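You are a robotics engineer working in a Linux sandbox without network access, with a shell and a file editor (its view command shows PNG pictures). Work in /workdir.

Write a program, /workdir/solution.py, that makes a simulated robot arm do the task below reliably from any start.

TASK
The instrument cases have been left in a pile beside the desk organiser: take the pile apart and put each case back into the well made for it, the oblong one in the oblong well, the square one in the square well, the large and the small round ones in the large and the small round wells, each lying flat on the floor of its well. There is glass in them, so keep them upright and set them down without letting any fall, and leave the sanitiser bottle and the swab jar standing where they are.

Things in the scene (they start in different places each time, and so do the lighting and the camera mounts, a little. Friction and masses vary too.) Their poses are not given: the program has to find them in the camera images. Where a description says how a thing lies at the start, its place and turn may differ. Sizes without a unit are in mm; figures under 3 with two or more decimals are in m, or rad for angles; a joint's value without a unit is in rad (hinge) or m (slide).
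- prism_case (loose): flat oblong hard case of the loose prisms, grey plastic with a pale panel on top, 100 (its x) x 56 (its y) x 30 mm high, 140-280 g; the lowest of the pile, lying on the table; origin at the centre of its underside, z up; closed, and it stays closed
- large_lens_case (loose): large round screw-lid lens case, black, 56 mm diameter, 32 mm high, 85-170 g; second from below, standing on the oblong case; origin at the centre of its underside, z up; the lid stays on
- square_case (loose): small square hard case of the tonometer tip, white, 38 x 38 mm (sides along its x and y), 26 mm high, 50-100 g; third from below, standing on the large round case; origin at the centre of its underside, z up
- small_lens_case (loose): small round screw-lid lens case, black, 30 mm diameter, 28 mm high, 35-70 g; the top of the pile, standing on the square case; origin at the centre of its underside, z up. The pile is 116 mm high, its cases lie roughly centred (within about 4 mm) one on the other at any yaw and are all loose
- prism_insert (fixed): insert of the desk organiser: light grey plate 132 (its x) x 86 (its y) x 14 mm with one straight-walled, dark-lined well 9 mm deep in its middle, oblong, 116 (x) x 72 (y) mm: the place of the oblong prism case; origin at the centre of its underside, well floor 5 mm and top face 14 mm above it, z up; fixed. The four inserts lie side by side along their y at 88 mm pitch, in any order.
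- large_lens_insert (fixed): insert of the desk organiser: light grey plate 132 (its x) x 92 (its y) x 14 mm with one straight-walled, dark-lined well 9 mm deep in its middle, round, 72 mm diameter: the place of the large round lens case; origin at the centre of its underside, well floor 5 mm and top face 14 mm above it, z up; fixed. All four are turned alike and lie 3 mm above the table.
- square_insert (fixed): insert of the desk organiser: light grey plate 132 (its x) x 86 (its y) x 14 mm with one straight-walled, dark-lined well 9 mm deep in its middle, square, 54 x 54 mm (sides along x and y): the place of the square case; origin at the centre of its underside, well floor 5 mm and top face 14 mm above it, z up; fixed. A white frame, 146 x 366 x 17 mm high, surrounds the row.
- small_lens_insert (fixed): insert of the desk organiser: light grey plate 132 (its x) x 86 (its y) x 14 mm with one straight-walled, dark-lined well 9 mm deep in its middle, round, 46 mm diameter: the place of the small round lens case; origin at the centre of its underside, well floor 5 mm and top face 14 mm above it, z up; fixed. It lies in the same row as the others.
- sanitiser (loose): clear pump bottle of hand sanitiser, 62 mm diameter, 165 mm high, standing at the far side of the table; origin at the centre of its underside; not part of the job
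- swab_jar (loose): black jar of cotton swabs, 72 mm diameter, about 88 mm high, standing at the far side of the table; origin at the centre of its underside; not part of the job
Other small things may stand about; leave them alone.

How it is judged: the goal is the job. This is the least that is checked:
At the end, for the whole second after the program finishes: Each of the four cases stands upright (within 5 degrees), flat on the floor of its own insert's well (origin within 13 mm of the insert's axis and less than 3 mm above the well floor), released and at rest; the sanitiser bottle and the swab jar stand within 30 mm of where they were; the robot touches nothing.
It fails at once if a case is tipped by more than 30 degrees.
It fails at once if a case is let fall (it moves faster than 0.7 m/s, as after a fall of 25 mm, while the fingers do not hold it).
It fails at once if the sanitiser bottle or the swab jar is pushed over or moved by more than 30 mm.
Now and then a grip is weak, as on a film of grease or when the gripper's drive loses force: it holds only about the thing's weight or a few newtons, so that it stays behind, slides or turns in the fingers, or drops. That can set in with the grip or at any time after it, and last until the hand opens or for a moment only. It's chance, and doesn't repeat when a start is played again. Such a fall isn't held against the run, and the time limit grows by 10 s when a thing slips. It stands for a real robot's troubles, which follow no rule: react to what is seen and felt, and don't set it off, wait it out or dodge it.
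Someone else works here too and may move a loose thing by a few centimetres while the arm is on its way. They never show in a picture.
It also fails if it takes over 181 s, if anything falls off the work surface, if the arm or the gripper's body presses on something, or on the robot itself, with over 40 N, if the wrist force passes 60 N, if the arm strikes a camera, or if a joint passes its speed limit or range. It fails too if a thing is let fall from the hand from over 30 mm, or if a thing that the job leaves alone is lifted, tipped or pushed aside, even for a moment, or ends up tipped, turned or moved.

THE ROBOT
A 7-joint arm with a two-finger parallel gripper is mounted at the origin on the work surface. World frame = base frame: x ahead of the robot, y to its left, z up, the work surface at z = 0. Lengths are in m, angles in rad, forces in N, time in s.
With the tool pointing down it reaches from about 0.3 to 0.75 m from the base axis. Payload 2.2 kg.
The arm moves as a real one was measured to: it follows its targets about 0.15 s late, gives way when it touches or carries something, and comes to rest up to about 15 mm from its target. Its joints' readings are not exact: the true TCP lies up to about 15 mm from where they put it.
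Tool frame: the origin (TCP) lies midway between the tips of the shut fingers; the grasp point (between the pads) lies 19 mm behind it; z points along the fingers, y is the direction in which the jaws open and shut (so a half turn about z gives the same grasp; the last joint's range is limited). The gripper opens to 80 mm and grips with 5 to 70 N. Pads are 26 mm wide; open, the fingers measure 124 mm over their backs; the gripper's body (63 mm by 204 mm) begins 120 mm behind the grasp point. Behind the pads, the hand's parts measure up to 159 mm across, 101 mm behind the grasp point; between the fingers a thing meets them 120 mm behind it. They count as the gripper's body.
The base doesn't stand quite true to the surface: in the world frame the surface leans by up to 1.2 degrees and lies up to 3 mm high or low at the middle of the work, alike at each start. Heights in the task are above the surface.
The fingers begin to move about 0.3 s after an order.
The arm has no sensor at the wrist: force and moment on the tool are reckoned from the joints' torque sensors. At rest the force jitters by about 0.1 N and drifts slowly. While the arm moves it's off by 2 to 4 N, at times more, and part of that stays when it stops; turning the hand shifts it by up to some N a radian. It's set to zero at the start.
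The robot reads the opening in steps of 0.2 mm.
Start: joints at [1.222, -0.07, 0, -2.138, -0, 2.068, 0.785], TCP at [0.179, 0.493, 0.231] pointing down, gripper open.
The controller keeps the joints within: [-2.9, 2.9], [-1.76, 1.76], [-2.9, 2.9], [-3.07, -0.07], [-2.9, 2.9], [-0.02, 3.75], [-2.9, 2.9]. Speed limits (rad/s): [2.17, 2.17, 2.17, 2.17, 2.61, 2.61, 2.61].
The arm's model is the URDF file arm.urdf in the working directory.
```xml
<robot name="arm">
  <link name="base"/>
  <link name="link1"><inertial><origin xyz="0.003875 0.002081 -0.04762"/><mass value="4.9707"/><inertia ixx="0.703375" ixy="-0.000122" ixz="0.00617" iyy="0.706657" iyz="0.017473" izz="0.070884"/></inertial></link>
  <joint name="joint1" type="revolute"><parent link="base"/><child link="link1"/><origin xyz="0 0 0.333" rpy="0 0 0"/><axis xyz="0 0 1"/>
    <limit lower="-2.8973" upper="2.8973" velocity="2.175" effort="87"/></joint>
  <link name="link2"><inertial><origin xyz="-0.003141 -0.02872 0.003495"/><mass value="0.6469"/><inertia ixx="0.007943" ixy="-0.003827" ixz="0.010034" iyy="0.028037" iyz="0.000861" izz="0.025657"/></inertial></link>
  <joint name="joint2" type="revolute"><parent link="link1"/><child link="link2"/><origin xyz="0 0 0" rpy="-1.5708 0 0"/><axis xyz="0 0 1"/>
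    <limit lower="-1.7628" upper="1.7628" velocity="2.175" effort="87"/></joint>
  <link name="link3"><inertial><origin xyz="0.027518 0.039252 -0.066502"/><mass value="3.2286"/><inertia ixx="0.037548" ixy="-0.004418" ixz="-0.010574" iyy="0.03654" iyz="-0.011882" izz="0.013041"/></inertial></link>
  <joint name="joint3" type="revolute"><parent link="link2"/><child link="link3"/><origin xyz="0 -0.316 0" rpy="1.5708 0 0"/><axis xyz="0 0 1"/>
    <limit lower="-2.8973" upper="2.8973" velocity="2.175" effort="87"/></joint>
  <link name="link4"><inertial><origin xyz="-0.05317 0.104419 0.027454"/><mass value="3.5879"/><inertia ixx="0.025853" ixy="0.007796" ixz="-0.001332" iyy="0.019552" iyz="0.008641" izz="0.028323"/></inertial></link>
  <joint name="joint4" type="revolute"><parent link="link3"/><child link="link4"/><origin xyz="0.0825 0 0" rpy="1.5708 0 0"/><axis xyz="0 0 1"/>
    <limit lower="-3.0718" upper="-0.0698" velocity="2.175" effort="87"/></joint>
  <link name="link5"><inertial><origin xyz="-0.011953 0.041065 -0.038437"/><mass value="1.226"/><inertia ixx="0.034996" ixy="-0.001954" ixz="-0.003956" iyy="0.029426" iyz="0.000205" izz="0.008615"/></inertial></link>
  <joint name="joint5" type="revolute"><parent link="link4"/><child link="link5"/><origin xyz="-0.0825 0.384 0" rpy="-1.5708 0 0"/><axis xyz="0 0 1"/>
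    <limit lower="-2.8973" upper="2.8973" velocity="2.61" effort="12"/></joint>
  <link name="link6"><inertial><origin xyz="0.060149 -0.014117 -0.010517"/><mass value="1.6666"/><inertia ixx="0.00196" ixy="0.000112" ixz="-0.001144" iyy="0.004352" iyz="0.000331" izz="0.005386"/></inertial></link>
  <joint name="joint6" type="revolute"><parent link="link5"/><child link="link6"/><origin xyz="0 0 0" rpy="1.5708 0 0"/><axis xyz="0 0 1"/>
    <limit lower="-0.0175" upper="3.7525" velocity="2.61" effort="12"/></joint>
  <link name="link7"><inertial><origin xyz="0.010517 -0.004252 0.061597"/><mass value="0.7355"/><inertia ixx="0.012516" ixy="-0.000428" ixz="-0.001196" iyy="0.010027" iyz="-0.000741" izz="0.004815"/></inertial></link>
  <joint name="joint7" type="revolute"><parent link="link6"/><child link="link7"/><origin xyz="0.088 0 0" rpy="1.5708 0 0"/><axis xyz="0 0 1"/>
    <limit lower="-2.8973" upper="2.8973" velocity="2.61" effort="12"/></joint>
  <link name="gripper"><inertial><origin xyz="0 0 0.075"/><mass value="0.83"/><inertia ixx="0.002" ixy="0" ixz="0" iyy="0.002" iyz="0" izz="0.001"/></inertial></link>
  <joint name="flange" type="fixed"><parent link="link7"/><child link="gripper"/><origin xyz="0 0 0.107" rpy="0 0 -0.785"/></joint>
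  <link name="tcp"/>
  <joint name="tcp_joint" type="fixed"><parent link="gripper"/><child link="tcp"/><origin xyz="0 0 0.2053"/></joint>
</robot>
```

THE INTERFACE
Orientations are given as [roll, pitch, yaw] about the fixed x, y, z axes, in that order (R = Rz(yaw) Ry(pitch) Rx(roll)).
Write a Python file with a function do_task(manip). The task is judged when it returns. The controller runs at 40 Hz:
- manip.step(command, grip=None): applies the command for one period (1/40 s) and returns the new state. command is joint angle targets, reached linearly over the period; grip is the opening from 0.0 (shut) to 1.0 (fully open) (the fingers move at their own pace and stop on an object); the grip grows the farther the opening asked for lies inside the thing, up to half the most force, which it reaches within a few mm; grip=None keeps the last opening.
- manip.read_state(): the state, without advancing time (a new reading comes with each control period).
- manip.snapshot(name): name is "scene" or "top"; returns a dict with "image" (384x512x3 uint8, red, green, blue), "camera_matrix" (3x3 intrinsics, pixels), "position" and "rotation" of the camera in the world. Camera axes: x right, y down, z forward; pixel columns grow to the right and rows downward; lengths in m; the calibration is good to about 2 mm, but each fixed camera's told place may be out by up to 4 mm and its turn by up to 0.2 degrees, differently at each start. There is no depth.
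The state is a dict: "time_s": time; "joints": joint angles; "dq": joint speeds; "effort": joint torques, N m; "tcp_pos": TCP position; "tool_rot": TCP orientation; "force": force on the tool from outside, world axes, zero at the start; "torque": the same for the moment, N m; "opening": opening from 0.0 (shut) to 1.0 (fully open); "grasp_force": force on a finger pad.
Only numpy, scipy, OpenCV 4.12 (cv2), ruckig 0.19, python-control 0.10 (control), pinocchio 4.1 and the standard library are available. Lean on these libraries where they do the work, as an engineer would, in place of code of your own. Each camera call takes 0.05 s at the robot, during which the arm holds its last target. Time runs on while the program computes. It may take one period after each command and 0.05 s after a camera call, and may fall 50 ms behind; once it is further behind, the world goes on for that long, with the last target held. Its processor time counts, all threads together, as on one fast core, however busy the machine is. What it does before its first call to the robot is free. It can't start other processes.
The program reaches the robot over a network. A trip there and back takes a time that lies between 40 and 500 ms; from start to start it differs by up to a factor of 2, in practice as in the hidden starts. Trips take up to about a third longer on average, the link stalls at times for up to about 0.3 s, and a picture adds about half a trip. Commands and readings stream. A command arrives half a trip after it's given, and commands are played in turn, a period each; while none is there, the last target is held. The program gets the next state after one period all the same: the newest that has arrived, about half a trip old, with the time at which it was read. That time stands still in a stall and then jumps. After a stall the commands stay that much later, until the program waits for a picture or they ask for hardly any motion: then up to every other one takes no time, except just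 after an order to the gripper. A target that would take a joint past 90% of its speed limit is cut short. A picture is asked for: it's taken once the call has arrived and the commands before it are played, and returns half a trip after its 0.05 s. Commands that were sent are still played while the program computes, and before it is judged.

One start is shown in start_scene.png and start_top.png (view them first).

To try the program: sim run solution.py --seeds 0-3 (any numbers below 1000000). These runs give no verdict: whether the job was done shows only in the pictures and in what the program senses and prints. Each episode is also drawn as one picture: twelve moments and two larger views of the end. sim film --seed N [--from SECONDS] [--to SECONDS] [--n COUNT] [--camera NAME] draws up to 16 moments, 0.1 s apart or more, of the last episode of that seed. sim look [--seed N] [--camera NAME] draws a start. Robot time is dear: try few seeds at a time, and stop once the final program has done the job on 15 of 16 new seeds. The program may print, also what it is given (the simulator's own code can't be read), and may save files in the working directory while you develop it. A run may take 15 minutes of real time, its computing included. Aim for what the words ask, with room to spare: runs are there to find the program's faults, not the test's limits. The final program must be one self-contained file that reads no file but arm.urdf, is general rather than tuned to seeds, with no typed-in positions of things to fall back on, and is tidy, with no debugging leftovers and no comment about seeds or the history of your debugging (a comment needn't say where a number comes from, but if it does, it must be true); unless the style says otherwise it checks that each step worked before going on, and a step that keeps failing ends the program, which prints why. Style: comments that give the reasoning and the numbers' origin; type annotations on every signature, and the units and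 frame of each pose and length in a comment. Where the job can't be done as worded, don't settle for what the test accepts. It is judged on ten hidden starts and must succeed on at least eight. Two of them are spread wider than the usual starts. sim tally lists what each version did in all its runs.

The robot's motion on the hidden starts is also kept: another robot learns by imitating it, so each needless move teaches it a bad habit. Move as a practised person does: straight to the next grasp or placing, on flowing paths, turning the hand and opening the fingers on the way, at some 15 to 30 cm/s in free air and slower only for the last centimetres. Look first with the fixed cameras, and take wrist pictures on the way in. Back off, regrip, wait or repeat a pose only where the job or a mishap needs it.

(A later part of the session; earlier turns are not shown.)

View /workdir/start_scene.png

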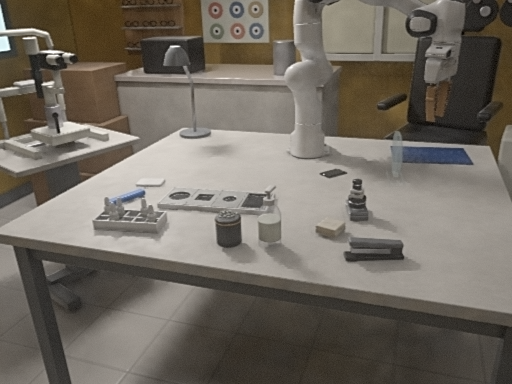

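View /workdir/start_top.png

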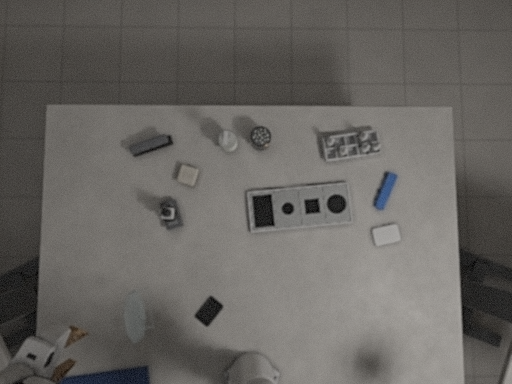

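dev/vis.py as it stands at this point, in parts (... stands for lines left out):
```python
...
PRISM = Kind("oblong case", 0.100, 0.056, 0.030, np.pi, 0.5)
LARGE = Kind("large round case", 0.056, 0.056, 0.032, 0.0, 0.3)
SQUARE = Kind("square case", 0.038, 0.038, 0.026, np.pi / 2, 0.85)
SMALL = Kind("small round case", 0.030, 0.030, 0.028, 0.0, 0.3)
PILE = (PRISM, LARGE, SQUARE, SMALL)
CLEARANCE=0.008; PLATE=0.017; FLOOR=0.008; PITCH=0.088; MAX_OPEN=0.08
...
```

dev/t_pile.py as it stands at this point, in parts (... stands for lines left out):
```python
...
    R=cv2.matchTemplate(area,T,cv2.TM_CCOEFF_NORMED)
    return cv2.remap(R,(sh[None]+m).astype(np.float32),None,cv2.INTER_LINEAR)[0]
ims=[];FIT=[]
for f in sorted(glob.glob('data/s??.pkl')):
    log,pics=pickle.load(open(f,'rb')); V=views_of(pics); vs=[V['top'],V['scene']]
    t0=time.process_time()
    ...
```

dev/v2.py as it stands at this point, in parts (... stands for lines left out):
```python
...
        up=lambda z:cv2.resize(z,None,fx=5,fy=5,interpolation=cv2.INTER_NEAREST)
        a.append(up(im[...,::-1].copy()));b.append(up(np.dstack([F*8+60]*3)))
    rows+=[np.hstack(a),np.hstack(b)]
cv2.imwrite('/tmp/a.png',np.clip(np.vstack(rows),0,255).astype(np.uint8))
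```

```bash
cd /workdir; cat > solution.py <<'E'
"""Take the pile of instrument cases apart and put each case into its own well.

A well leaves 8 mm round its case, while the joint readings may be 15 mm out and a pixel
covers 3 mm. The program therefore
  * finds things to a fraction of a pixel, by fitting drawn 3D models to both pictures;
  * sights its own fingers and wrist in the same pictures, and keeps a Kalman estimate of
    the errors of the joint readings, of the camera mounts and of the table's lean;
  * feeds the arm's lag and friction forward, so that it follows its plan to about 1 mm;
  * confirms each grasp by the width and force felt, and each placing by touch and sight.

Units are m, rad, s, N and kg; picture coordinates are (column, row) in pixels. Unless a
comment says otherwise, positions and yaws are in the TABLE frame: the robot's base frame,
leaned and raised so that the work surface is z = 0. A "pose" of the hand is the TCP's
[x, y, z, roll, pitch, yaw] in that frame, with roll counted from pointing straight down.
"""
from __future__ import annotations

from dataclasses import dataclass, replace
from itertools import combinations
from typing import Any, Callable, Optional, Sequence

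import cv2
import numpy as np
import pinocchio as pin
import ruckig
from scipy.linalg import block_diag

Array = np.ndarray
Box = tuple[int, int, int, int]  # part of a picture: left, top, width, height, pixels
State = dict[str, Any]  # the robot's state, as the interface gives it

cv2.setNumThreads(1)  # the pictures are small: more threads would only add processor time


class Mishap(Exception):
    """A step went wrong in a way that another look and another try may put right."""


class Failure(Exception):
    """The job cannot go on."""


# ------------------------------------------------------------------------------ the things

@dataclass(frozen=True)
class Kind:
    """One of the four cases. Sizes and masses are the task's; shades were read off pictures."""
    name: str
    length: float  # along its own x, m
    width: float  # along its own y, which is where the jaws take it, m
    height: float  # m
    period: float  # turn after which it looks the same again, rad; 0 if round
    mass: float  # middle of its range, kg
    shade: float  # linear brightness, as a share of the table's


PRISM = Kind("oblong case", 0.100, 0.056, 0.030, np.pi, 0.21, 0.20)
LARGE = Kind("large round case", 0.056, 0.056, 0.032, 0.0, 0.13, 0.08)
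SQUARE = Kind("square case", 0.038, 0.038, 0.026, np.pi / 2, 0.075, 0.70)
SMALL = Kind("small round case", 0.030, 0.030, 0.028, 0.0, 0.05, 0.08)
PILE = (PRISM, LARGE, SQUARE, SMALL)  # from the bottom up

WELL_PLAY = 0.016  # each well is this much wider than its case, m
WELL_PITCH = 0.088  # m
PLATE_Z = 0.017  # top of the inserts: 3 mm above the table and 14 mm thick, m
FLOOR_Z = 0.008  # floor of the wells, 9 mm below that, m
MAX_OPENING = 0.080  # m


@dataclass
class Thing:
    """A case or a well. Its place is kept as a pixel, so it improves with the calibration."""
    kind: Kind
    pixel: Array  # centre of its top face (of a well: its mouth) in the top camera
    top: float  # height of that face, m
    yaw: float  # of its own x axis, rad


def turn(yaw: float) -> Array:
    """Rotation matrix of `yaw` rad about z."""
    return pin.rpy.rpyToMatrix(0.0, 0.0, yaw)


def wrap(angle: float, period: float) -> float:
    """The equivalent of `angle` that is nearest to zero, rad."""
    return (angle + period / 2) % period - period / 2


# ------------------------------------------------------------- kinematics and calibration

MODEL = pin.buildModelFromUrdf("arm.urdf")
DATA = MODEL.createData()


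def link_placement(joints: Array, link: str) -> pin.SE3:
    """Placement of a link in the base frame, for true joint angles in rad."""
    pin.forwardKinematics(MODEL, DATA, joints)
    return pin.updateFramePlacement(MODEL, DATA, MODEL.getFrameId(link)).copy()


def link_jacobian(joints: Array, link: str) -> Array:
    """6 x 7 Jacobian of a link's origin, in base axes."""
    return pin.computeFrameJacobian(MODEL, DATA, joints, MODEL.getFrameId(link),
                                    pin.LOCAL_WORLD_ALIGNED)


def placed(placement: pin.SE3, points: Array) -> Array:
    """Points (n x 3, m) of a body's own frame, in the frame that the body is placed in."""
    return points @ placement.rotation.T + placement.translation


@dataclass(frozen=True)
class Camera:
    """A pinhole camera."""
    matrix: Array  # intrinsics, pixels
    rotation: Array  # camera axes to the frame it is placed in
    position: Array  # m

    def project(self, points: Array) -> Array:
        """Pixels of points given in m."""
        rays = (points - self.position) @ self.rotation @ self.matrix.T
        return rays[..., :2] / rays[..., 2:]

    def lift(self, pixel: Array, height: float) -> Array:
        """The point (m) that is seen at `pixel` and lies at z = `height` m."""
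        ray = self.rotation @ np.linalg.solve(self.matrix, np.r_[pixel, 1.0])
        return self.position + ray * (height - self.position[2]) / ray[2]

    def shifted(self, pixels: Array) -> Camera:
        """The same camera with everything it shows moved by `pixels`."""
        matrix = self.matrix.copy()
        matrix[:2, 2] += pixels
        return replace(self, matrix=matrix)


@dataclass(frozen=True)
class Geometry:
    """Where arm, cameras and table truly are, given a guess of the errors in what is told."""
    told: dict[str, Camera]  # base frame
    errors: Array  # 7 joint offsets, rad; per camera 3 m and 3 rad; table lean 2 rad, height m

    @property
    def offsets(self) -> Array:
        """True joint angles less read ones, rad."""
        return self.errors[:7]

    def table(self) -> pin.SE3:
        """The table frame in the base frame. It leans about the middle of the arm's reach."""
        middle = np.array([0.525, 0.0, 0.0])  # m
        lean = pin.exp3(np.r_[self.errors[19:21], 0.0])
        return pin.SE3(lean, middle - lean @ middle + [0.0, 0.0, self.errors[21]])

    def camera(self, name: str) -> Camera:
        """A camera in the table frame."""
        told, table = self.told[name], self.table()
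        error = self.errors[7:13] if name == "top" else self.errors[13:19]
        return Camera(told.matrix, table.rotation.T @ pin.exp3(error[3:]) @ told.rotation,
                      table.actInv(told.position + error[:3]))

    def link(self, joints: Array, link: str = "tcp") -> pin.SE3:
        """A link in the table frame, for joint readings in rad."""
        return self.table().actInv(link_placement(joints + self.offsets, link))

    def pose(self, joints: Array) -> Array:
        """The hand's pose for joint readings in rad."""
        tool = self.link(joints)
        angles = pin.rpy.matrixToRpy(tool.rotation @ np.diag([1.0, -1.0, -1.0]))
        # With the tool down, joints 1 and 7 tell which of the yaws 2 pi apart is meant.
        rough = joints[0] - joints[6] + np.pi / 4
        angles[2] = rough + wrap(angles[2] - rough, 2 * np.pi)
        return np.r_[tool.translation, angles]

    def joints(self, poses: Array, start: Array) -> Array:
        """Joint readings (n x 7, rad) along closely spaced hand poses, from `start` on.

        Joint 3, the redundant one, keeps its angle, so the elbow stays above the arm's line.
        """
        table, true, path = self.table(), start + self.offsets, []
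        moving = [0, 1, 3, 4, 5, 6]
        for pose in poses:
            goal = table * pin.SE3(pin.rpy.rpyToMatrix(pose[3] + np.pi, *pose[4:]), pose[:3])
            for _ in range(2):
                tool = link_placement(true, "tcp")
                miss = np.r_[goal.translation - tool.translation,
                             pin.log3(goal.rotation @ tool.rotation.T)]
                true[moving] += np.linalg.solve(link_jacobian(true, "tcp")[:, moving], miss)
            path.append(true - self.offsets)
        return np.array(path)

    def centre(self, thing: Thing) -> Array:
        """Centre of a thing's top face, m."""
        return self.camera("top").lift(thing.pixel, thing.top)


class Calibration:
    """Kalman filter over the errors of a Geometry, fed with pixels at which things were seen."""

    # Standard deviations, roughly half the bounds that the task gives.
    SPREAD = np.r_[np.full(7, 0.005), np.tile(np.repeat([0.0025, 0.002], 3), 2),
                   0.012, 0.012, 0.002]

    def __init__(self, told: dict[str, Camera]) -> None:
        self.best = Geometry(told, np.zeros(len(self.SPREAD)))
        self.covariance = np.diag(self.SPREAD ** 2)

    def slope(self, predict: Callable[[Geometry], Array]) -> Array:
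        """Derivative of a prediction with respect to the errors."""
        step, now = 1e-5, predict(self.best)
        return np.array([predict(replace(self.best, errors=self.best.errors + nudge)) - now
                         for nudge in step * np.eye(len(self.SPREAD))]).T / step

    def update(self, predict: Callable[[Geometry], Array], seen: Array, noise: Array) -> bool:
        """Use a sighting with covariance `noise`, unless it is over 5 deviations off."""
        slope, surprise = self.slope(predict), seen - predict(self.best)
        spread = slope @ self.covariance @ slope.T + noise
        if surprise @ np.linalg.solve(spread, surprise) > 5.0 ** 2:
            return False
        gain = self.covariance @ slope.T @ np.linalg.inv(spread)
        self.best = replace(self.best, errors=self.best.errors + gain @ surprise)
        self.covariance = self.covariance - gain @ spread @ gain.T
        return True


# ------------------------------------------------------------------------ drawing models

FINE = 5  # models are drawn this many times finer than the picture
REGIONS = 7  # evenly bright regions of a solid: its end face and six sectors of its side


@dataclass(frozen=True)
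class Solid:
    """A convex body between two rings (n x 3, m), anticlockwise seen from beyond `upper`."""
    lower: Array
    upper: Array
    shade: float  # usual brightness, as a share of the surroundings'
    hollow: bool = False  # a band round another solid: no end face


def outline(kind: Kind, extra: float = 0.0) -> Array:
    """A case's outline about its own origin (n x 3, m), made `extra` m wider."""
    corners = np.array([[1.0, 1.0], [-1.0, 1.0], [-1.0, -1.0], [1.0, -1.0]])
    if not kind.period:
        angles = np.arange(24) * np.pi / 12
        corners = np.c_[np.cos(angles), np.sin(angles)]
    half = np.array([kind.length + extra, kind.width + extra]) / 2
    return np.c_[corners * half, np.zeros(len(corners))]


def case_solids(kind: Kind, top: Array, yaw: float) -> list[Solid]:
    """An upright case with the centre of its top face at `top` m.

    The pale panel and the bright band under the screw lids were measured in pictures.
    """
    def ring(depth: float, extra: float = 0.0) -> Array:
        """The outline `depth` m below the top face, `extra` m wider."""
        return outline(kind, extra) @ turn(yaw).T + top - [0.0, 0.0, depth]

    solids = [Solid(ring(kind.height), ring(0.0), kind.shade)]
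    if kind is PRISM:
        solids.append(Solid(ring(0.0, -0.020), ring(0.0, -0.020), 0.35))
    if not kind.period:
        solids.append(Solid(ring(0.45 * kind.height), ring(0.35 * kind.height), 0.3, True))
    return solids


def well_solid(kind: Kind, mouth: Array, yaw: float) -> Solid:
    """The dark mouth of a well, centred at `mouth` m."""
    ring = outline(kind, WELL_PLAY) @ turn(yaw).T + mouth
    return Solid(ring, ring, 0.06)


def finger_solids(tool: pin.SE3, opening: float, eye: Array) -> list[Solid]:
    """The orange wedges of the fingers, `opening` m apart; the one farther from `eye` m first.

    Their profile was measured in pictures: (out from the pad, along the tool's z), m.
    """
    profile = np.array([[0.0, 0.0], [0.0, -0.117], [0.035, -0.117], [0.026, -0.060], [0.002, 0.0]])
    solids = []
    for side in (1.0, -1.0):
        lower, upper = (placed(tool, np.c_[np.full(5, x), profile + [opening / 2, 0.0]]
                               * [side, side, 1.0]) for x in (-0.013, 0.013))
        solids.append(Solid(lower, upper, 1.0))
    return sorted(solids, key=lambda solid: -np.linalg.norm(solid.lower[0] - eye))


# The fingers are hidden from above, but the dark cap on the wrist is not. It is a slanted
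# ellipse; its centre, slant and half axes in link 6's frame (m, rad) were fitted to pictures.
CAP_CENTRE = np.array([0.0882, 0.0704, 0.0])
CAP_RIM = CAP_CENTRE + np.array([[0.0341 * np.cos(a), 0.0, 0.0330 * np.sin(a)]
                                 for a in np.arange(24) * np.pi / 12]) @ turn(-0.228).T


def draw(solids: Sequence[Solid], camera: Camera, box: Box) -> Array:
    """Region numbers (0: none) of solids painted in turn, FINE times finer than `box`."""
    labels = np.zeros((box[3] * FINE, box[2] * FINE), np.uint8)
    for index, solid in enumerate(solids):
        count, first = len(solid.lower), 1 + index * REGIONS
        pixels = camera.project(np.vstack([solid.lower, solid.upper])) - box[:2]
        # OpenCV takes corners in sixteenths of a pixel when told shift=4.
        lower, upper = np.rint(((pixels + 0.5) * FINE - 0.5) * 16).astype(np.int32).reshape(2, -1, 2)
        after = np.arange(1, count + 1) % count
        along, up = (lower[after] - lower).astype(float), (upper - lower).astype(float)
        sides = np.stack([lower, lower[after], upper[after], upper], axis=1)
        for k in np.flatnonzero(along[:, 0] * up[:, 1] < along[:, 1] * up[:, 0]):
            cv2.fillConvexPoly(labels, sides[k], int(first + 1 + k * (REGIONS - 1) // count), shift=4)
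        if not solid.hollow:
            facing = cv2.contourArea(upper, oriented=True) < 0
            cv2.fillConvexPoly(labels, upper if facing else lower, first, shift=4)
    return labels


def develop(labels: Array, values: Array, blur: float) -> Array:
    """The picture that a lens blurring by `blur` pixels gives of regions of these values."""
    table = np.zeros(256, np.float32)
    table[:len(values)] = values
    coarse = cv2.resize(cv2.LUT(labels, table), None, fx=1 / FINE, fy=1 / FINE,
                        interpolation=cv2.INTER_AREA)
    return cv2.GaussianBlur(coarse, (0, 0), blur)


def crop(image: Array, box: Box) -> Array:
    """The part of a picture inside `box`."""
    return image[box[1]:box[1] + box[3], box[0]:box[0] + box[2]]


def bounds(solids: Sequence[Solid], camera: Camera, margin: int) -> Box:
    """The box round some solids, `margin` pixels wider; it may reach beyond the picture."""
    pixels = camera.project(np.vstack([ring for s in solids for ring in (s.lower, s.upper)]))
    low = np.floor(pixels.min(0)).astype(int) - margin
    size = np.ceil(pixels.max(0)).astype(int) + margin + 1 - low
    return int(low[0]), int(low[1]), int(size[0]), int(size[1])


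def widen(mask: Array, pixels: int) -> Array:
    """A mask grown by some pixels."""
    disc = cv2.getStructuringElement(cv2.MORPH_ELLIPSE, (2 * pixels + 1,) * 2)
    return cv2.dilate(mask.astype(np.uint8), disc) > 0


# ------------------------------------------------------------- fitting models to pictures

GAMMA = 2.2  # the lens blurs light, not grey levels, so models are fitted to linear pictures


@dataclass(frozen=True)
class View:
    """One channel of a picture."""
    image: Array
    noise: Array  # deviation to expect between picture and model, per pixel
    visible: Array  # False where the arm is in the way
    camera: Camera
    blur: float  # pixels


class Patch:
    """The pixels on and round a model, explained as even faces on smoothly shaded ground.

    Brightnesses are solved for, so lighting does not matter, and pixels that will not fit
    (glints, hard shadows, things in front) are given little weight.
    """

    def __init__(self, view: View, solids: Sequence[Solid]) -> None:
        left, top, width, height = bounds(solids, view.camera, 5)
        right, bottom = np.minimum([left + width, top + height], view.image.shape[::-1])
        left, top = max(left, 0), max(top, 0)
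        if min(right - left, bottom - top) < 10:
            raise Mishap("what was looked for lies outside the picture")
        self.box, self.blur = (left, top, right - left, bottom - top), view.blur
        inside = develop(draw(solids, view.camera, self.box), np.arange(256) > 0, 0.5) > 0.3
        self.use = np.flatnonzero(widen(inside, 4) & crop(view.visible, self.box))
        self.seen = crop(view.image, self.box).ravel()[self.use]
        self.trust = crop(view.noise, self.box).ravel()[self.use] ** -2.0
        around = crop(view.image, self.box)[~inside & crop(view.visible, self.box)]
        self.level = np.percentile(around, 65) if around.size else 0.0
        self.unit = np.median(crop(view.noise, self.box)) ** -2.0  # trust of a usual pixel
        # The ground is bilinear between knots about 7 pixels apart, tied loosely together.
        down, across = (np.maximum(0, 1 - abs(np.linspace(0, n // 7, n)[:, None] - np.arange(n // 7 + 1)))
                        for n in inside.shape)
        row, column = np.divmod(self.use, self.box[2])
        rows, columns = np.eye(down.shape[1]), np.eye(across.shape[1])
        self.knots = (down[row, :, None] * across[column, None, :]).reshape(-1, len(rows) * len(columns))
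        ties = np.vstack([np.kron(np.diff(rows, axis=0), columns), np.kron(rows, np.diff(columns, axis=0))])
        self.smooth = 0.3 * ties.T @ ties + 1e-6 * np.eye(ties.shape[1])
        row, column = np.indices(np.array(inside.shape) * FINE) // FINE
        self.cell = (row * self.box[2] + column).ravel()

    def explain(self, solids: Sequence[Solid], camera: Camera) -> float:
        """Solve for the brightnesses, and return the misfit that remains."""
        count = 1 + len(solids) * REGIONS
        cover = np.bincount(self.cell * count + draw(solids, camera, self.box).ravel(),
                            minlength=self.box[2] * self.box[3] * count)
        cover = cover.reshape(self.box[3], self.box[2], count).astype(np.float32) / FINE ** 2
        shown = np.flatnonzero(cover.any((0, 1))[1:])
        cover = cv2.GaussianBlur(cover[..., np.r_[0, shown + 1]], (0, 0), self.blur)
        cover = cover.reshape(-1, len(shown) + 1)[self.use]
        self.basis = np.hstack([cover[:, 1:], cover[:, :1] * self.knots])
        # Faces of one solid lean towards a common brightness, so slivers cannot run wild.
        kin = shown[:, None] // REGIONS == shown // REGIONS
        prior = self.unit * block_diag(1.1 * np.eye(len(shown)) - kin / kin.sum(1), self.smooth)
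        values = np.repeat([solid.shade * self.level for solid in solids], REGIONS)
        usual = np.r_[values[shown], np.full(len(self.smooth), self.level)]
        self.weight = self.trust
        for _ in range(2):
            weighted = self.basis.T * self.weight
            self.normal = weighted @ self.basis + prior
            solved = np.linalg.solve(self.normal, weighted @ self.seen + prior @ usual)
            self.residual = self.seen - self.basis @ solved
            oddness = 1 + self.trust * self.residual ** 2 / 4  # Cauchy loss, 2 deviations wide
            self.weight = self.trust / oddness
        values[shown] = solved[:len(shown)]
        self.values, self.ground = np.r_[0.0, values], self.knots @ solved[len(shown):]
        return float(4 * np.log(oddness).sum() + (solved - usual) @ prior @ (solved - usual))

    def paint(self, solids: Sequence[Solid], camera: Camera) -> Array:
        """The patch as it would look with the brightnesses last solved for."""
        labels = draw(solids, camera, self.box)
        faces, bare = (develop(labels, values, self.blur).ravel()[self.use]
                       for values in (self.values, np.ones(1)))
        return faces + bare * self.ground

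    def evidence(self, slopes: Array) -> tuple[Array, Array]:
        """Gauss-Newton matrix and gradient for parameters that change the patch by `slopes`."""
        weighted = slopes.T * self.weight
        shared = weighted @ self.basis
        matrix = weighted @ slopes - shared @ np.linalg.solve(self.normal, shared.T)
        # Errors of neighbouring pixels go together: count about 6 of them as one.
        return matrix / 6, weighted @ self.residual / 6


Builder = Callable[[Array], list[Solid]]
HALF_PIXEL = 0.0015  # at the table, in either camera, m


def fit(views: Sequence[View], build: Builder, start: Array, steps: Array, prior: Array,
        rounds: int = 6) -> tuple[Array, Array]:
    """Fit a model's parameters to views; returns them and their covariance.

    `build` makes the solids from all but the last two parameters. Those two shift the last
    view, in pixels, and so take up what the calibration has yet to learn. `steps` are changes
    worth about half a pixel; `prior` is the information matrix about `start`.
    """
    def cameras(values: Array) -> list[Camera]:
        return [view.camera for view in views[:-1]] + [views[-1].camera.shifted(values[-2:])]

    def painted(values: Array) -> list[Array]:
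        solids = build(values[:-2])
        return [patch.paint(solids, camera) for patch, camera in zip(patches, cameras(values))]

    values = start.copy()
    patches = [Patch(replace(view, camera=camera), build(start[:-2]))
               for view, camera in zip(views, cameras(start))]
    for round_ in range(rounds):
        solids = build(values[:-2])
        for patch, camera in zip(patches, cameras(values)):
            patch.explain(solids, camera)
        if round_ % 3 == 0:  # slopes are dear and change slowly
            pairs = [(painted(values + nudge), painted(values - nudge)) for nudge in np.diag(steps)]
            slopes = [np.array([more[k] - less[k] for more, less in pairs]).T / (2 * steps)
                      for k in range(len(views))]
        matrices, gradients = zip(*(patch.evidence(s) for patch, s in zip(patches, slopes)))
        information = prior + sum(matrices)
        step = np.linalg.solve(information, prior @ (start - values) + sum(gradients))
        # Reweighted steps fall short, hence 1.3; the slopes hold for about a pixel.
        values += np.clip(1.3 * step, -2 * steps, 2 * steps)
    return values, np.linalg.inv(information)


def likeness(view: View, solids: Sequence[Solid], shifts: Array, gamma: float = GAMMA) -> Array:
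    """Correlation of the picture with the model, when that is moved by each of `shifts` pixels."""
    box = bounds(solids, view.camera, 3)
    labels = draw(solids, view.camera, box)
    values = np.r_[float(gamma != 1), np.repeat([solid.shade for solid in solids], REGIONS)]
    template = develop(labels, values, view.blur + 0.2) ** (1 / gamma)
    mask = widen(develop(labels, np.arange(256) > 0, 0.5) > 0.3, 3).astype(np.float32)
    reach = int(np.abs(shifts).max()) + 2
    area = cv2.getRectSubPix(view.image, (box[2] + 2 * reach, box[3] + 2 * reach),
                             (box[0] + (box[2] - 1) / 2, box[1] + (box[3] - 1) / 2))
    scores = cv2.matchTemplate(area ** (1 / gamma), template, cv2.TM_CCOEFF_NORMED, mask=mask)
    scores = np.nan_to_num(scores, nan=0.0, posinf=0.0, neginf=0.0)  # blank areas give 0 / 0
    return cv2.remap(scores, (shifts[None] + reach).astype(np.float32), None, cv2.INTER_LINEAR)[0]


def grid(radius: float, step: float) -> Array:
    """Points (n x 2) filling a disc about the origin, the origin first."""
    line = np.arange(-int(radius / step), int(radius / step) + 1) * step
    points = np.stack(np.meshgrid(line, line), -1).reshape(-1, 2)
    distance = np.linalg.norm(points, axis=1)
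    return points[np.argsort(distance)][:np.count_nonzero(distance <= radius)]


def share_visible(view: View, solids: Sequence[Solid]) -> float:
    """How much of the box round some solids is in the picture and clear of the arm, 0 to 1."""
    left, top, width, height = bounds(solids, view.camera, 0)
    inside = view.visible[max(top, 0):max(top + height, 0), max(left, 0):max(left + width, 0)]
    return float(inside.sum()) / (width * height)


def search(views: Sequence[View], solids: Sequence[Solid], moves: Array) -> Array:
    """Mean likeness, over the views that show it, of a model moved by each of `moves` (n x 2, m)."""
    middle = np.mean([solid.upper.mean(0) for solid in solids], axis=0)
    places = middle + np.c_[moves, np.zeros(len(moves))]
    scores = [likeness(view, solids, view.camera.project(places) - view.camera.project(middle))
              for view in views if share_visible(view, solids) > 0.6]
    return np.mean(scores, axis=0) if scores else np.zeros(len(moves))


# ---------------------------------------------------------------------------------- seeing

def arm_free(geometry: Geometry, joints: Array, camera: Camera, shape: tuple[int, ...]) -> Array:
    """Mask of the pixels that the arm does not cover, at joint readings in rad."""
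    tool = geometry.link(joints)
    shoulder, upper, elbow, wrist, head, flange = (
        geometry.link(joints, link).translation
        for link in ("link2", "link3", "link4", "link5", "link7", "gripper"))
    body = placed(tool, np.array([[0.0, -0.085, -0.165], [0.0, 0.085, -0.165]]))
    fingers = placed(tool, np.array([[0.0, y, z] for y in (-0.045, 0.045) for z in (-0.02, -0.11)]))
    # Rods (end, end, radius; m) that enclose the links, judged from pictures.
    rods = [(shoulder, upper, 0.09), (upper, elbow, 0.10), (elbow, wrist, 0.085), (wrist, head, 0.07),
            (head, flange, 0.06), (*body, 0.04), (*fingers[:2], 0.02), (*fingers[2:], 0.02)]
    free = np.ones(shape, np.uint8)
    for start, end, radius in rods:
        points = np.linspace(start, end, 10)
        depths = (points - camera.position) @ camera.rotation[:, 2]
        for pixel, depth in zip(camera.project(points), depths):
            cv2.circle(free, (int(pixel[0]), int(pixel[1])), int(camera.matrix[0, 0] * radius / depth), 0, -1)
    return free > 0


class Eyes:
    """The fixed cameras: keeps their latest pictures and the calibration learnt from them."""

    def __init__(self, manip: Any) -> None:
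        self.manip = manip
        self.calibration: Optional[Calibration] = None
        self.look()

    @property
    def geometry(self) -> Geometry:
        """The best estimate so far."""
        return self.calibration.best

    def look(self, names: Sequence[str] = ("top", "scene")) -> None:
        """Take pictures of the arm at rest."""
        shots = {name: self.manip.snapshot(name) for name in names}
        state = self.manip.read_state()
        self.joints, self.opening = np.array(state["joints"]), state["opening"] * MAX_OPENING
        if self.calibration is None:
            self.calibration = Calibration({
                name: Camera(np.array(shot["camera_matrix"]), pin.rpy.rpyToMatrix(*shot["rotation"]),
                             np.array(shot["position"])) for name, shot in shots.items()})
        self.colour = {name: shot["image"].astype(np.float32) for name, shot in shots.items()}
        self.grey = {name: self._grey_view(name) for name in names}

    def _grey_view(self, name: str) -> View:
        """Linear brightness. Blurs (pixels) and noise (grey levels) were read off pictures."""
        grey = self.colour[name] @ np.full(3, 1 / (3 * 255), np.float32)
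        blur, noise = 0.9, 5 / 255
        if name == "scene":  # this camera sharpens; a little smoothing takes the halos away
            grey, blur, noise = cv2.GaussianBlur(grey, (0, 0), 0.6), 0.7, 9 / 255
        slope = GAMMA * np.maximum(cv2.GaussianBlur(grey, (0, 0), 1.5), 0.2) ** (GAMMA - 1)
        camera = self.geometry.camera(name)
        return View(grey ** GAMMA, noise * slope,
                    arm_free(self.geometry, self.joints, camera, grey.shape), camera, blur)

    def views(self) -> list[View]:
        """The latest pictures, with their cameras as they are now believed to stand."""
        return [replace(view, camera=self.geometry.camera(name)) for name, view in self.grey.items()]

    def solids(self, cases: Sequence[Thing]) -> list[Solid]:
        """The model of some cases, given from the bottom up."""
        return [solid for case in cases
                for solid in case_solids(case.kind, self.geometry.centre(case), case.yaw)]

    def thing(self, kind: Kind, top: Array, yaw: float) -> Thing:
        """A thing with the centre of its top face at `top` m."""
        return Thing(kind, self.geometry.camera("top").project(top), top[2], yaw)

    def _sight(self, name: str, view: View, solids: list[Solid], gamma: float,
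               point: Callable[[Geometry], Array]) -> bool:
        """Find a part of the arm in a view, and tell the calibration where its `point` (m) is."""
        shifts = grid(10.0, 1.0)  # 15 mm at the wrist's height is 7 pixels from above
        scores = likeness(view, solids, shifts, gamma)
        if scores.max() < 0.6:
            return False
        shift, spread = fit([view], lambda _: solids, shifts[scores.argmax()], np.full(2, 0.6),
                            np.eye(2) / 3.0 ** 2, rounds=4)
        return self.calibration.update(lambda geometry: geometry.camera(name).project(point(geometry)),
                                       view.camera.project(point(self.geometry)) + shift,
                                       spread + np.eye(2) * 0.3 ** 2)

    def sight_fingers(self) -> bool:
        """Calibrate on the fingers in the scene picture; False if they were not found."""
        # This mix of colours is zero for greys and for the ochre wall, and high for orange.
        orange = self.colour["scene"] @ np.array([1.0, -1.5, 0.5], np.float32)
        camera = self.geometry.camera("scene")
        view = View(orange, np.full(orange.shape, 1.5), np.ones(orange.shape, bool), camera, 1.3)
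        solids = finger_solids(self.geometry.link(self.joints), self.opening, camera.position)
        middle = np.array([0.0, 0.0, -0.06])  # of the fingers, tool frame, m
        return self._sight("scene", view, solids, 1.0, lambda geometry: geometry.link(self.joints).act(middle))

    def sight_wrist(self) -> bool:
        """Calibrate on the wrist's cap in the top picture; False if it was not found."""
        view = self.views()[0]
        rim = placed(self.geometry.link(self.joints, "link6"), CAP_RIM)
        return self._sight("top", replace(view, visible=np.ones_like(view.visible)), [Solid(rim, rim, 0.1)],
                           GAMMA, lambda geometry: geometry.link(self.joints, "link6").act(CAP_CENTRE))

    def _tie(self, thing: Thing, shift: Array, spread: Array) -> None:
        """Tell the calibration that the scene camera saw a thing `shift` pixels from its place."""
        def predict(geometry: Geometry) -> Array:
            return geometry.camera("scene").project(geometry.centre(thing))

        self.calibration.update(predict, predict(self.geometry) + shift, spread + np.eye(2) * 0.35 ** 2)

    def _dark_spots(self, darkness: float) -> list[tuple[Array, float]]:
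        """Centres (m) and areas (m^2) of the spots in reach that are darker than a share of the rest."""
        view = self.views()[0]
        smooth = cv2.GaussianBlur(view.image, (0, 0), 1.0)
        ground = cv2.morphologyEx(smooth, cv2.MORPH_CLOSE, np.ones((41, 41), np.uint8))
        _, _, stats, pixels = cv2.connectedComponentsWithStats((smooth < darkness * ground).astype(np.uint8))
        pixel_area = (view.camera.position[2] / view.camera.matrix[0, 0]) ** 2
        spots = [(view.camera.lift(pixel, PLATE_Z), stat[cv2.CC_STAT_AREA] * pixel_area)
                 for stat, pixel in zip(stats[1:], pixels[1:])]
        # From a quarter of the smallest well to the pile with its shadow; reach with a margin.
        return [(centre, area) for centre, area in spots
                if 0.0004 < area < 0.03 and 0.25 < np.hypot(*centre[:2]) < 0.85]

    def find_wells(self) -> dict[Kind, Thing]:
        """The wells: four dark spots in a row at the right pitch, told apart by their areas."""
        wanted = np.array([cv2.contourArea(outline(kind, WELL_PLAY)[:, :2].astype(np.float32)) for kind in PILE])
        rows = []
        for spots in (self._dark_spots(0.3), self._dark_spots(0.45)):
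            for (first, _), (last, _) in combinations(spots, 2):
                if abs(np.linalg.norm(last - first) - 3 * WELL_PITCH) > 0.015:
                    continue
                places = np.linspace(first, last, 4)
                row = [min(spots, key=lambda spot: np.linalg.norm(spot[0] - place)) for place in places]
                centres, areas = np.array([spot[0] for spot in row]), np.array([spot[1] for spot in row])
                order = np.argsort(-areas)  # PILE is ordered by area too
                # 1 for a centre 10 mm out of line, or for an area wrong by a factor of 1.65.
                misfit = np.abs(centres - places).max() / 0.010 + 2 * np.abs(np.log(areas[order] / wanted)).max()
                rows.append((misfit, places, order))
        if not rows or min(row[0] for row in rows) > 2.0:
            raise Failure("the organiser's row of four wells was not found")
        _, places, order = min(rows, key=lambda row: row[0])
        along = places[-1] - places[0]
        yaw = np.arctan2(-along[0], along[1])

        def mouths(values: Array) -> Array:
            """The wells' centres (m) for the row's x, y (m) and yaw (rad)."""
            return np.r_[values[:2], PLATE_Z] + np.outer((order - 1.5) * WELL_PITCH, turn(values[2])[:, 1])

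        def build(values: Array) -> list[Solid]:
            return [well_solid(kind, mouth, values[2]) for kind, mouth in zip(PILE, mouths(values))]

        values, _ = fit(self.views()[:1], build, np.r_[places.mean(0)[:2], yaw, 0.0, 0.0],
                        np.array([HALF_PIXEL, HALF_PIXEL, 0.012, 0.6, 0.6]),
                        np.diag(np.array([0.005, 0.005, 0.05, 0.001, 0.001]) ** -2.0), rounds=3)
        wells = {kind: self.thing(kind, mouth, values[2]) for kind, mouth in zip(PILE, mouths(values))}
        # The same wells seen from the side give the table's height and lean along the row.
        for well in wells.values():
            view, solids = self.views()[1], [well_solid(well.kind, self.geometry.centre(well), well.yaw)]
            shifts = grid(5.0, 0.5)
            scores = likeness(view, solids, shifts)
            if scores.max() > 0.75:  # else the bottle or the jar stands in front of it
                self._tie(well, *fit([view], lambda _: solids, shifts[scores.argmax()], np.full(2, 0.6),
                                     np.eye(2) / 3.0 ** 2, rounds=3))
        return wells

    def locate(self, cases: Sequence[Thing], radius: float) -> tuple[float, list[Thing]]:
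        """The best likeness of a stack moved by up to `radius` m and turned, and the stack so moved."""
        moves, views, found = grid(radius, 0.003), self.views(), []
        period = cases[0].kind.period
        for angle in np.arange(0.0, period, np.pi / 8) if period else [0.0]:
            turned = [replace(case, yaw=case.yaw + angle) for case in cases]
            scores = search(views, self.solids(turned), moves)
            found.append((float(scores.max()), moves[scores.argmax()], turned))
        score, move, turned = max(found, key=lambda entry: entry[0])
        return score, [self.thing(case.kind, self.geometry.centre(case) + np.r_[move, 0.0], case.yaw)
                       for case in turned]

    def find_pile(self, wells: Sequence[Thing]) -> list[Thing]:
        """The pile, bottom first: the dark spot that looks most like it in both pictures."""
        tops, found = np.cumsum([kind.height for kind in PILE]), []
        for centre, _ in self._dark_spots(0.5):
            if min(np.linalg.norm(self.geometry.centre(well) - centre) for well in wells) > 0.03:
                pile = [self.thing(kind, np.r_[centre[:2], top], 0.0) for kind, top in zip(PILE, tops)]
                if all(share_visible(view, self.solids(pile)) > 0.6 for view in self.views()):
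                    found.append(self.locate(pile, 0.055))
        if not found or max(score for score, _ in found) < 0.5:
            raise Failure("the pile of cases was not found")
        return self.refine(max(found, key=lambda entry: entry[0])[1])

    def refine(self, cases: Sequence[Thing]) -> list[Thing]:
        """Fit each case of a roughly known stack to both pictures."""
        def build(values: Array) -> list[Solid]:
            return [solid for case, (x, y, yaw) in zip(cases, values.reshape(-1, 3))
                    for solid in case_solids(case.kind, np.array([x, y, case.top]), yaw)]

        views, count = self.views(), len(cases)
        start = np.array([[*self.geometry.centre(case)[:2], case.yaw] for case in cases])
        # The square case is too small to pull its yaw in from afar: try every 11 degrees first.
        for index in (i for i, case in enumerate(cases) if case.kind is SQUARE):
            patches, trials = [Patch(view, build(start)) for view in views], []
            for yaw in np.arange(8) * np.pi / 16:
                start[index, 2] = yaw
                trials.append(sum(p.explain(build(start), view.camera) for p, view in zip(patches, views)))
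            start[index, 2] = np.argmin(trials) * np.pi / 16
        # Each case may be 10 mm and 0.3 rad from its guess, but lies centred to 4 mm on the next.
        stacked = np.kron(np.diff(np.eye(count), axis=0), np.eye(3)[:2]) / 0.004
        prior = stacked.T @ stacked + np.diag(np.tile([0.010, 0.010, 0.3], count) ** -2.0)
        steps = [[HALF_PIXEL, HALF_PIXEL, 2 * HALF_PIXEL / case.kind.length] for case in cases]
        values, spread = fit(views, build, np.r_[start.ravel(), 0.0, 0.0], np.r_[np.ravel(steps), 0.6, 0.6],
                             block_diag(prior, np.eye(2)), rounds=9)
        fitted = [self.thing(case.kind, np.array([x, y, case.top]), yaw)
                  for case, (x, y, yaw) in zip(cases, values[:-2].reshape(-1, 3))]
        if share_visible(views[0], build(values[:-2])) > 0.9:
            self._tie(fitted[-1], values[-2:], spread[-2:, -2:])
        return fitted
E
cat > dev/util.py <<'E'
import sys,pickle,glob,time,os
sys.path.insert(0,'/workdir')
import solution as S
from solution import *
np.set_printoptions(precision=2,suppress=True,linewidth=220)
class Fake:
    def __init__(s,pics): s.pics=pics; s.i=0
    def snapshot(s,n):
        p=s.pics[s.i]; assert p[1]==n; s.i+=1; s.st=p[3]; return p[2]
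    def read_state(s): return s.st
LAST=[]
_init=S.Patch.__init__
def init(self,view,solids): _init(self,view,solids); self.view=view; LAST.append(self)
S.Patch.__init__=init
def show(patches,s=3,g=1/2.2):
    o=[]
    for p in patches:
        h,w=p.box[3],p.box[2]; a=np.maximum(crop(p.view.image,p.box),0)**g; b=np.zeros(h*w);b[p.use]=np.maximum(p.seen-p.residual,0)**g; r=np.zeros(h*w);r[p.use]=p.residual*p.trust**.5
        k=230/a.max()
        im=np.vstack([a*k,b.reshape(h,w)*k,128+r.reshape(h,w)*20])
        o.append(cv2.resize(np.clip(im,0,255).astype(np.uint8),None,fx=s,fy=s,interpolation=cv2.INTER_NEAREST))
    return o
E
sed -n '/^def sheet/,$p' dev/vis.py >> dev/util.py
cat > dev/t2.py <<'E'
from util import *
ims=[];E=[]
_loc=Eyes.locate
def loc(self,*a):
    r=_loc(self,*a); SC.append(r[0]); return r
Eyes.locate=loc
_up=Calibration.update
def up(self,p,seen,noise):
    d=seen-p(self.best); r=_up(self,p,seen,noise); UP.append(f'{d}{"" if r else "X"}'); return r
Calibration.update=up
for f in sorted(glob.glob('data/s??.pkl')):
    SC=[];UP=[];t0=time.process_time()
    e=Eyes(Fake(pickle.load(open(f,'rb'))[1])); w=e.find_wells(); t1=time.process_time(); p=e.find_pile(list(w.values())); ims+=show(LAST[-2:]); t2=time.process_time()
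    ok=e.sight_fingers()
    C=np.array([e.geometry.centre(c)[:2] for c in p])
    print(f[5:8],np.sort(SC)[::-1][:3],C[0],(np.diff(C,axis=0)*1000).ravel().round(1),' '.join(UP),'t %.2f %.2f %.2f'%(t1-t0,t2-t1,time.process_time()-t2)); E.append(e.geometry.errors*1000)
print(np.mean(E,0),np.std(E,0),sep='\n');sheet(ims,'/tmp/a.png')
E
OMP_NUM_THREADS=1 python dev/t2.py
```

View /tmp/a.png

```text
s02 [0.75 0.55 0.46] [ 0.63 -0.2 ] [-1.2  0.7 -2.6  0.5  3.  -1. ] [ 0.96 -1.82] [-0.11  1.27] [-0.02  0.15] [-0.2  -0.04] [0.93 0.98] [-1.04  0.15] t 0.14 0.78 0.03
s03 [0.68 0.51 0.46] [0.46 0.27] [ 2.2  1.5 -4.1 -0.6  2.8 -2. ] [1.11 1.57] [-0.68  0.71] [-0.68  0.  ] [-0.3  -0.47] [-1.85  0.39] t 0.08 0.63 0.02
s04 [0.68 0.51 0.45] [ 0.56 -0.12] [ 0.8 -2.5 -0.2 -3.8  4.1  2. ] [ 0.04 -2.17] [-0.1   0.14] [-0.27  0.45] [-0.04  0.34] [-0.63  0.69] [-1.32 -0.3 ] t 0.09 0.66 0.02
s05 [0.76 0.56 0.47] [0.67 0.18] [-2.3  3.5 -2.5  2.9  0.   0. ] [-1.63  0.96] [-0.04  0.71] [ 0.16 -0.38] [-0.07  0.06] [ 0.3  -0.67] [-1.26 -0.03] t 0.10 0.58 0.02
s06 [0.68 0.54 0.49] [ 0.68 -0.27] [ 2.6  3.9 -8.5 -0.8  1.8  2. ] [ 0.26 -0.57] [-0.63  0.74] [-0.12  0.48] [-0.34 -0.1 ] [-1.24  0.37] [-1.93  0.93] t 0.08 0.96 0.02
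s07 [0.81 0.48 0.44] [0.5  0.13] [ 0.5  0.5 -0.6  0.2 -1.5 -3.5] [1.34 1.29] [-0.43 -0.59] [ 0.26 -0.01] [ 0.13 -0.91] [-0.78 -0.68] t 0.13 0.71 0.02
s08 [0.77 0.52 0.38] [ 0.51 -0.17] [-2.4  1.1 -6.3 -3.1  5.1  2.9] [0.47 0.25] [-0.    0.79] [0.05 0.05] [-0.11 -0.45] [0.07 0.62] [-0.85  0.51] t 0.08 0.40 0.02
s09 [0.7  0.56 0.43] [0.65 0.11] [ 1.6  1.7 -0.3 -0.   0.5 -2. ] [1.23 2.43] [-1.01 -0.66] [0.44 0.46] [-0.05 -0.87] [-1.08 -0.23] t 0.08 0.55 0.02
s10 [0.71 0.52 0.42] [ 0.63 -0.14] [ 3.2  4.2 -5.8  0.5  1.4 -2.1] [ 1.39 -1.1 ] [-0.56  0.86] [-0.06  0.07] [-0.16  0.55] [ 0.52 -0.01] [-0.58  0.65] t 0.08 0.49 0.02
s11 [0.78 0.54 0.51] [ 0.46 -0.21] [-1.2  0.8 -2.5  0.7  5.1  1. ] [-0.75  0.12] [-0.09 -0.97] [-0.19  0.03] [-0.12  0.32] [-0.37  0.43] [-1.58 -0.53] t 0.10 0.54 0.02
s12 [0.66 0.54 0.48] [0.63 0.21] [ 3.4  1.2 -2.2  2.6  0.7 -5.4] [0.02 2.95] [-0.43 -0.38] [-0.25  0.11] [-0.96 -0.18] [ 0.22 -0.61] [-0.16  0.86] t 0.09 0.71 0.02
s13 [0.75 0.53 0.52] [0.58 0.25] [-5.9 -0.4 -1.   1.5 -1.2 -0.5] [0.61 1.07] [-0.12  0.84] [-0.34 -0.29] [-0.57 -0.45] [-0.83  0.59] t 0.08 0.51 0.02
s14 [0.8  0.54 0.48] [0.5  0.08] [-2.3  0.7 -3.6  1.9  0.2 -0.4] [-0.79  2.42] [0.12 0.43] [-0.2  -0.31] [-0.32 -0.14] [-0.75 -0.41] t 0.09 0.43 0.02
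s15 [0.75 0.51 0.5 ] [ 0.63 -0.23] [-3.1  2.9 -1.7  2.3  1.4 -2.7] [ 0.3  -0.41] [-0.49  1.69] [-0.15  0.17] [-0.24 -0.08] [0.39 0.28] [-0.51  0.32] t 0.11 0.49 0.02
s16 [0.77 0.54 0.48] [0.62 0.23] [ 1.1 -2.  -1.4 -0.6  1.6  0.6] [2.39 2.63] [-0.3 -0.1] [0.02 0.89] [ 0.64 -0.47] [-1.02  0.54] t 0.08 0.49 0.01
s17 [0.76 0.53 0.52] [ 0.48 -0.18] [-6.4 -3.1 -2.9 -3.1  1.5  1.4] [-2.16  1.63] [-0.27 -0.18] [-0.09 -0.34] [-0.1  -0.46] [-0.42  0.69] [-0.57  0.22] t 0.09 0.52 0.02
s18 [0.63 0.49 0.47] [0.5  0.17] [-0.5  1.9 -4.4  5.2  2.  -1.9] [1.19 3.19] [-0.15 -0.18] [-0.56 -0.32] [ 0.03 -0.59] [0.73 0.25] [-0.34  0.9 ] t 0.10 0.54 0.02
s19 [0.76 0.43 0.39] [0.53 0.22] [ 2.3 -3.6 -2.9 -0.2  2.2 -2.8] [-0.01 -0.29] [-0.08  0.45] [-0.47 -0.45] [0.01 0.42] [-0.14 -0.48] [-0.78  0.  ] t 0.10 0.49 0.02
s20 [0.67 0.56 0.5 ] [0.47 0.15] [-0.3 -2.7 -3.   2.   7.6 -6.1] [0.8  2.44] [-0.44 -0.46] [-0.02  0.14] [-0.5  -0.06] [0.46 0.21] [-1.47 -0.05] t 0.09 0.62 0.02
s21 [0.77 0.51 0.49] [ 0.58 -0.2 ] [ 1.6  0.4 -1.2  2.5  4.1 -2.2] [-0.55 -0.45] [-0.54 -0.56] [0.07 0.46] [-0.25 -0.45] [0.32 0.23] [-0.55  0.05] t 0.10 0.51 0.02
[-0.71  0.09 -0.71 -1.55 -0.24 -1.12  0.   -0.02  0.8  -0.12  0.72  0.    0.12  0.09  0.37  0.75 -0.81  0.66 -0.7  16.22 -1.34 -0.43]
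[0.33 1.23 0.33 0.78 0.11 0.62 0.   0.61 0.83 0.93 0.67 0.44 0.27 0.66 0.87 0.86 0.4  0.87 0.96 2.25 2.25 0.47]
```

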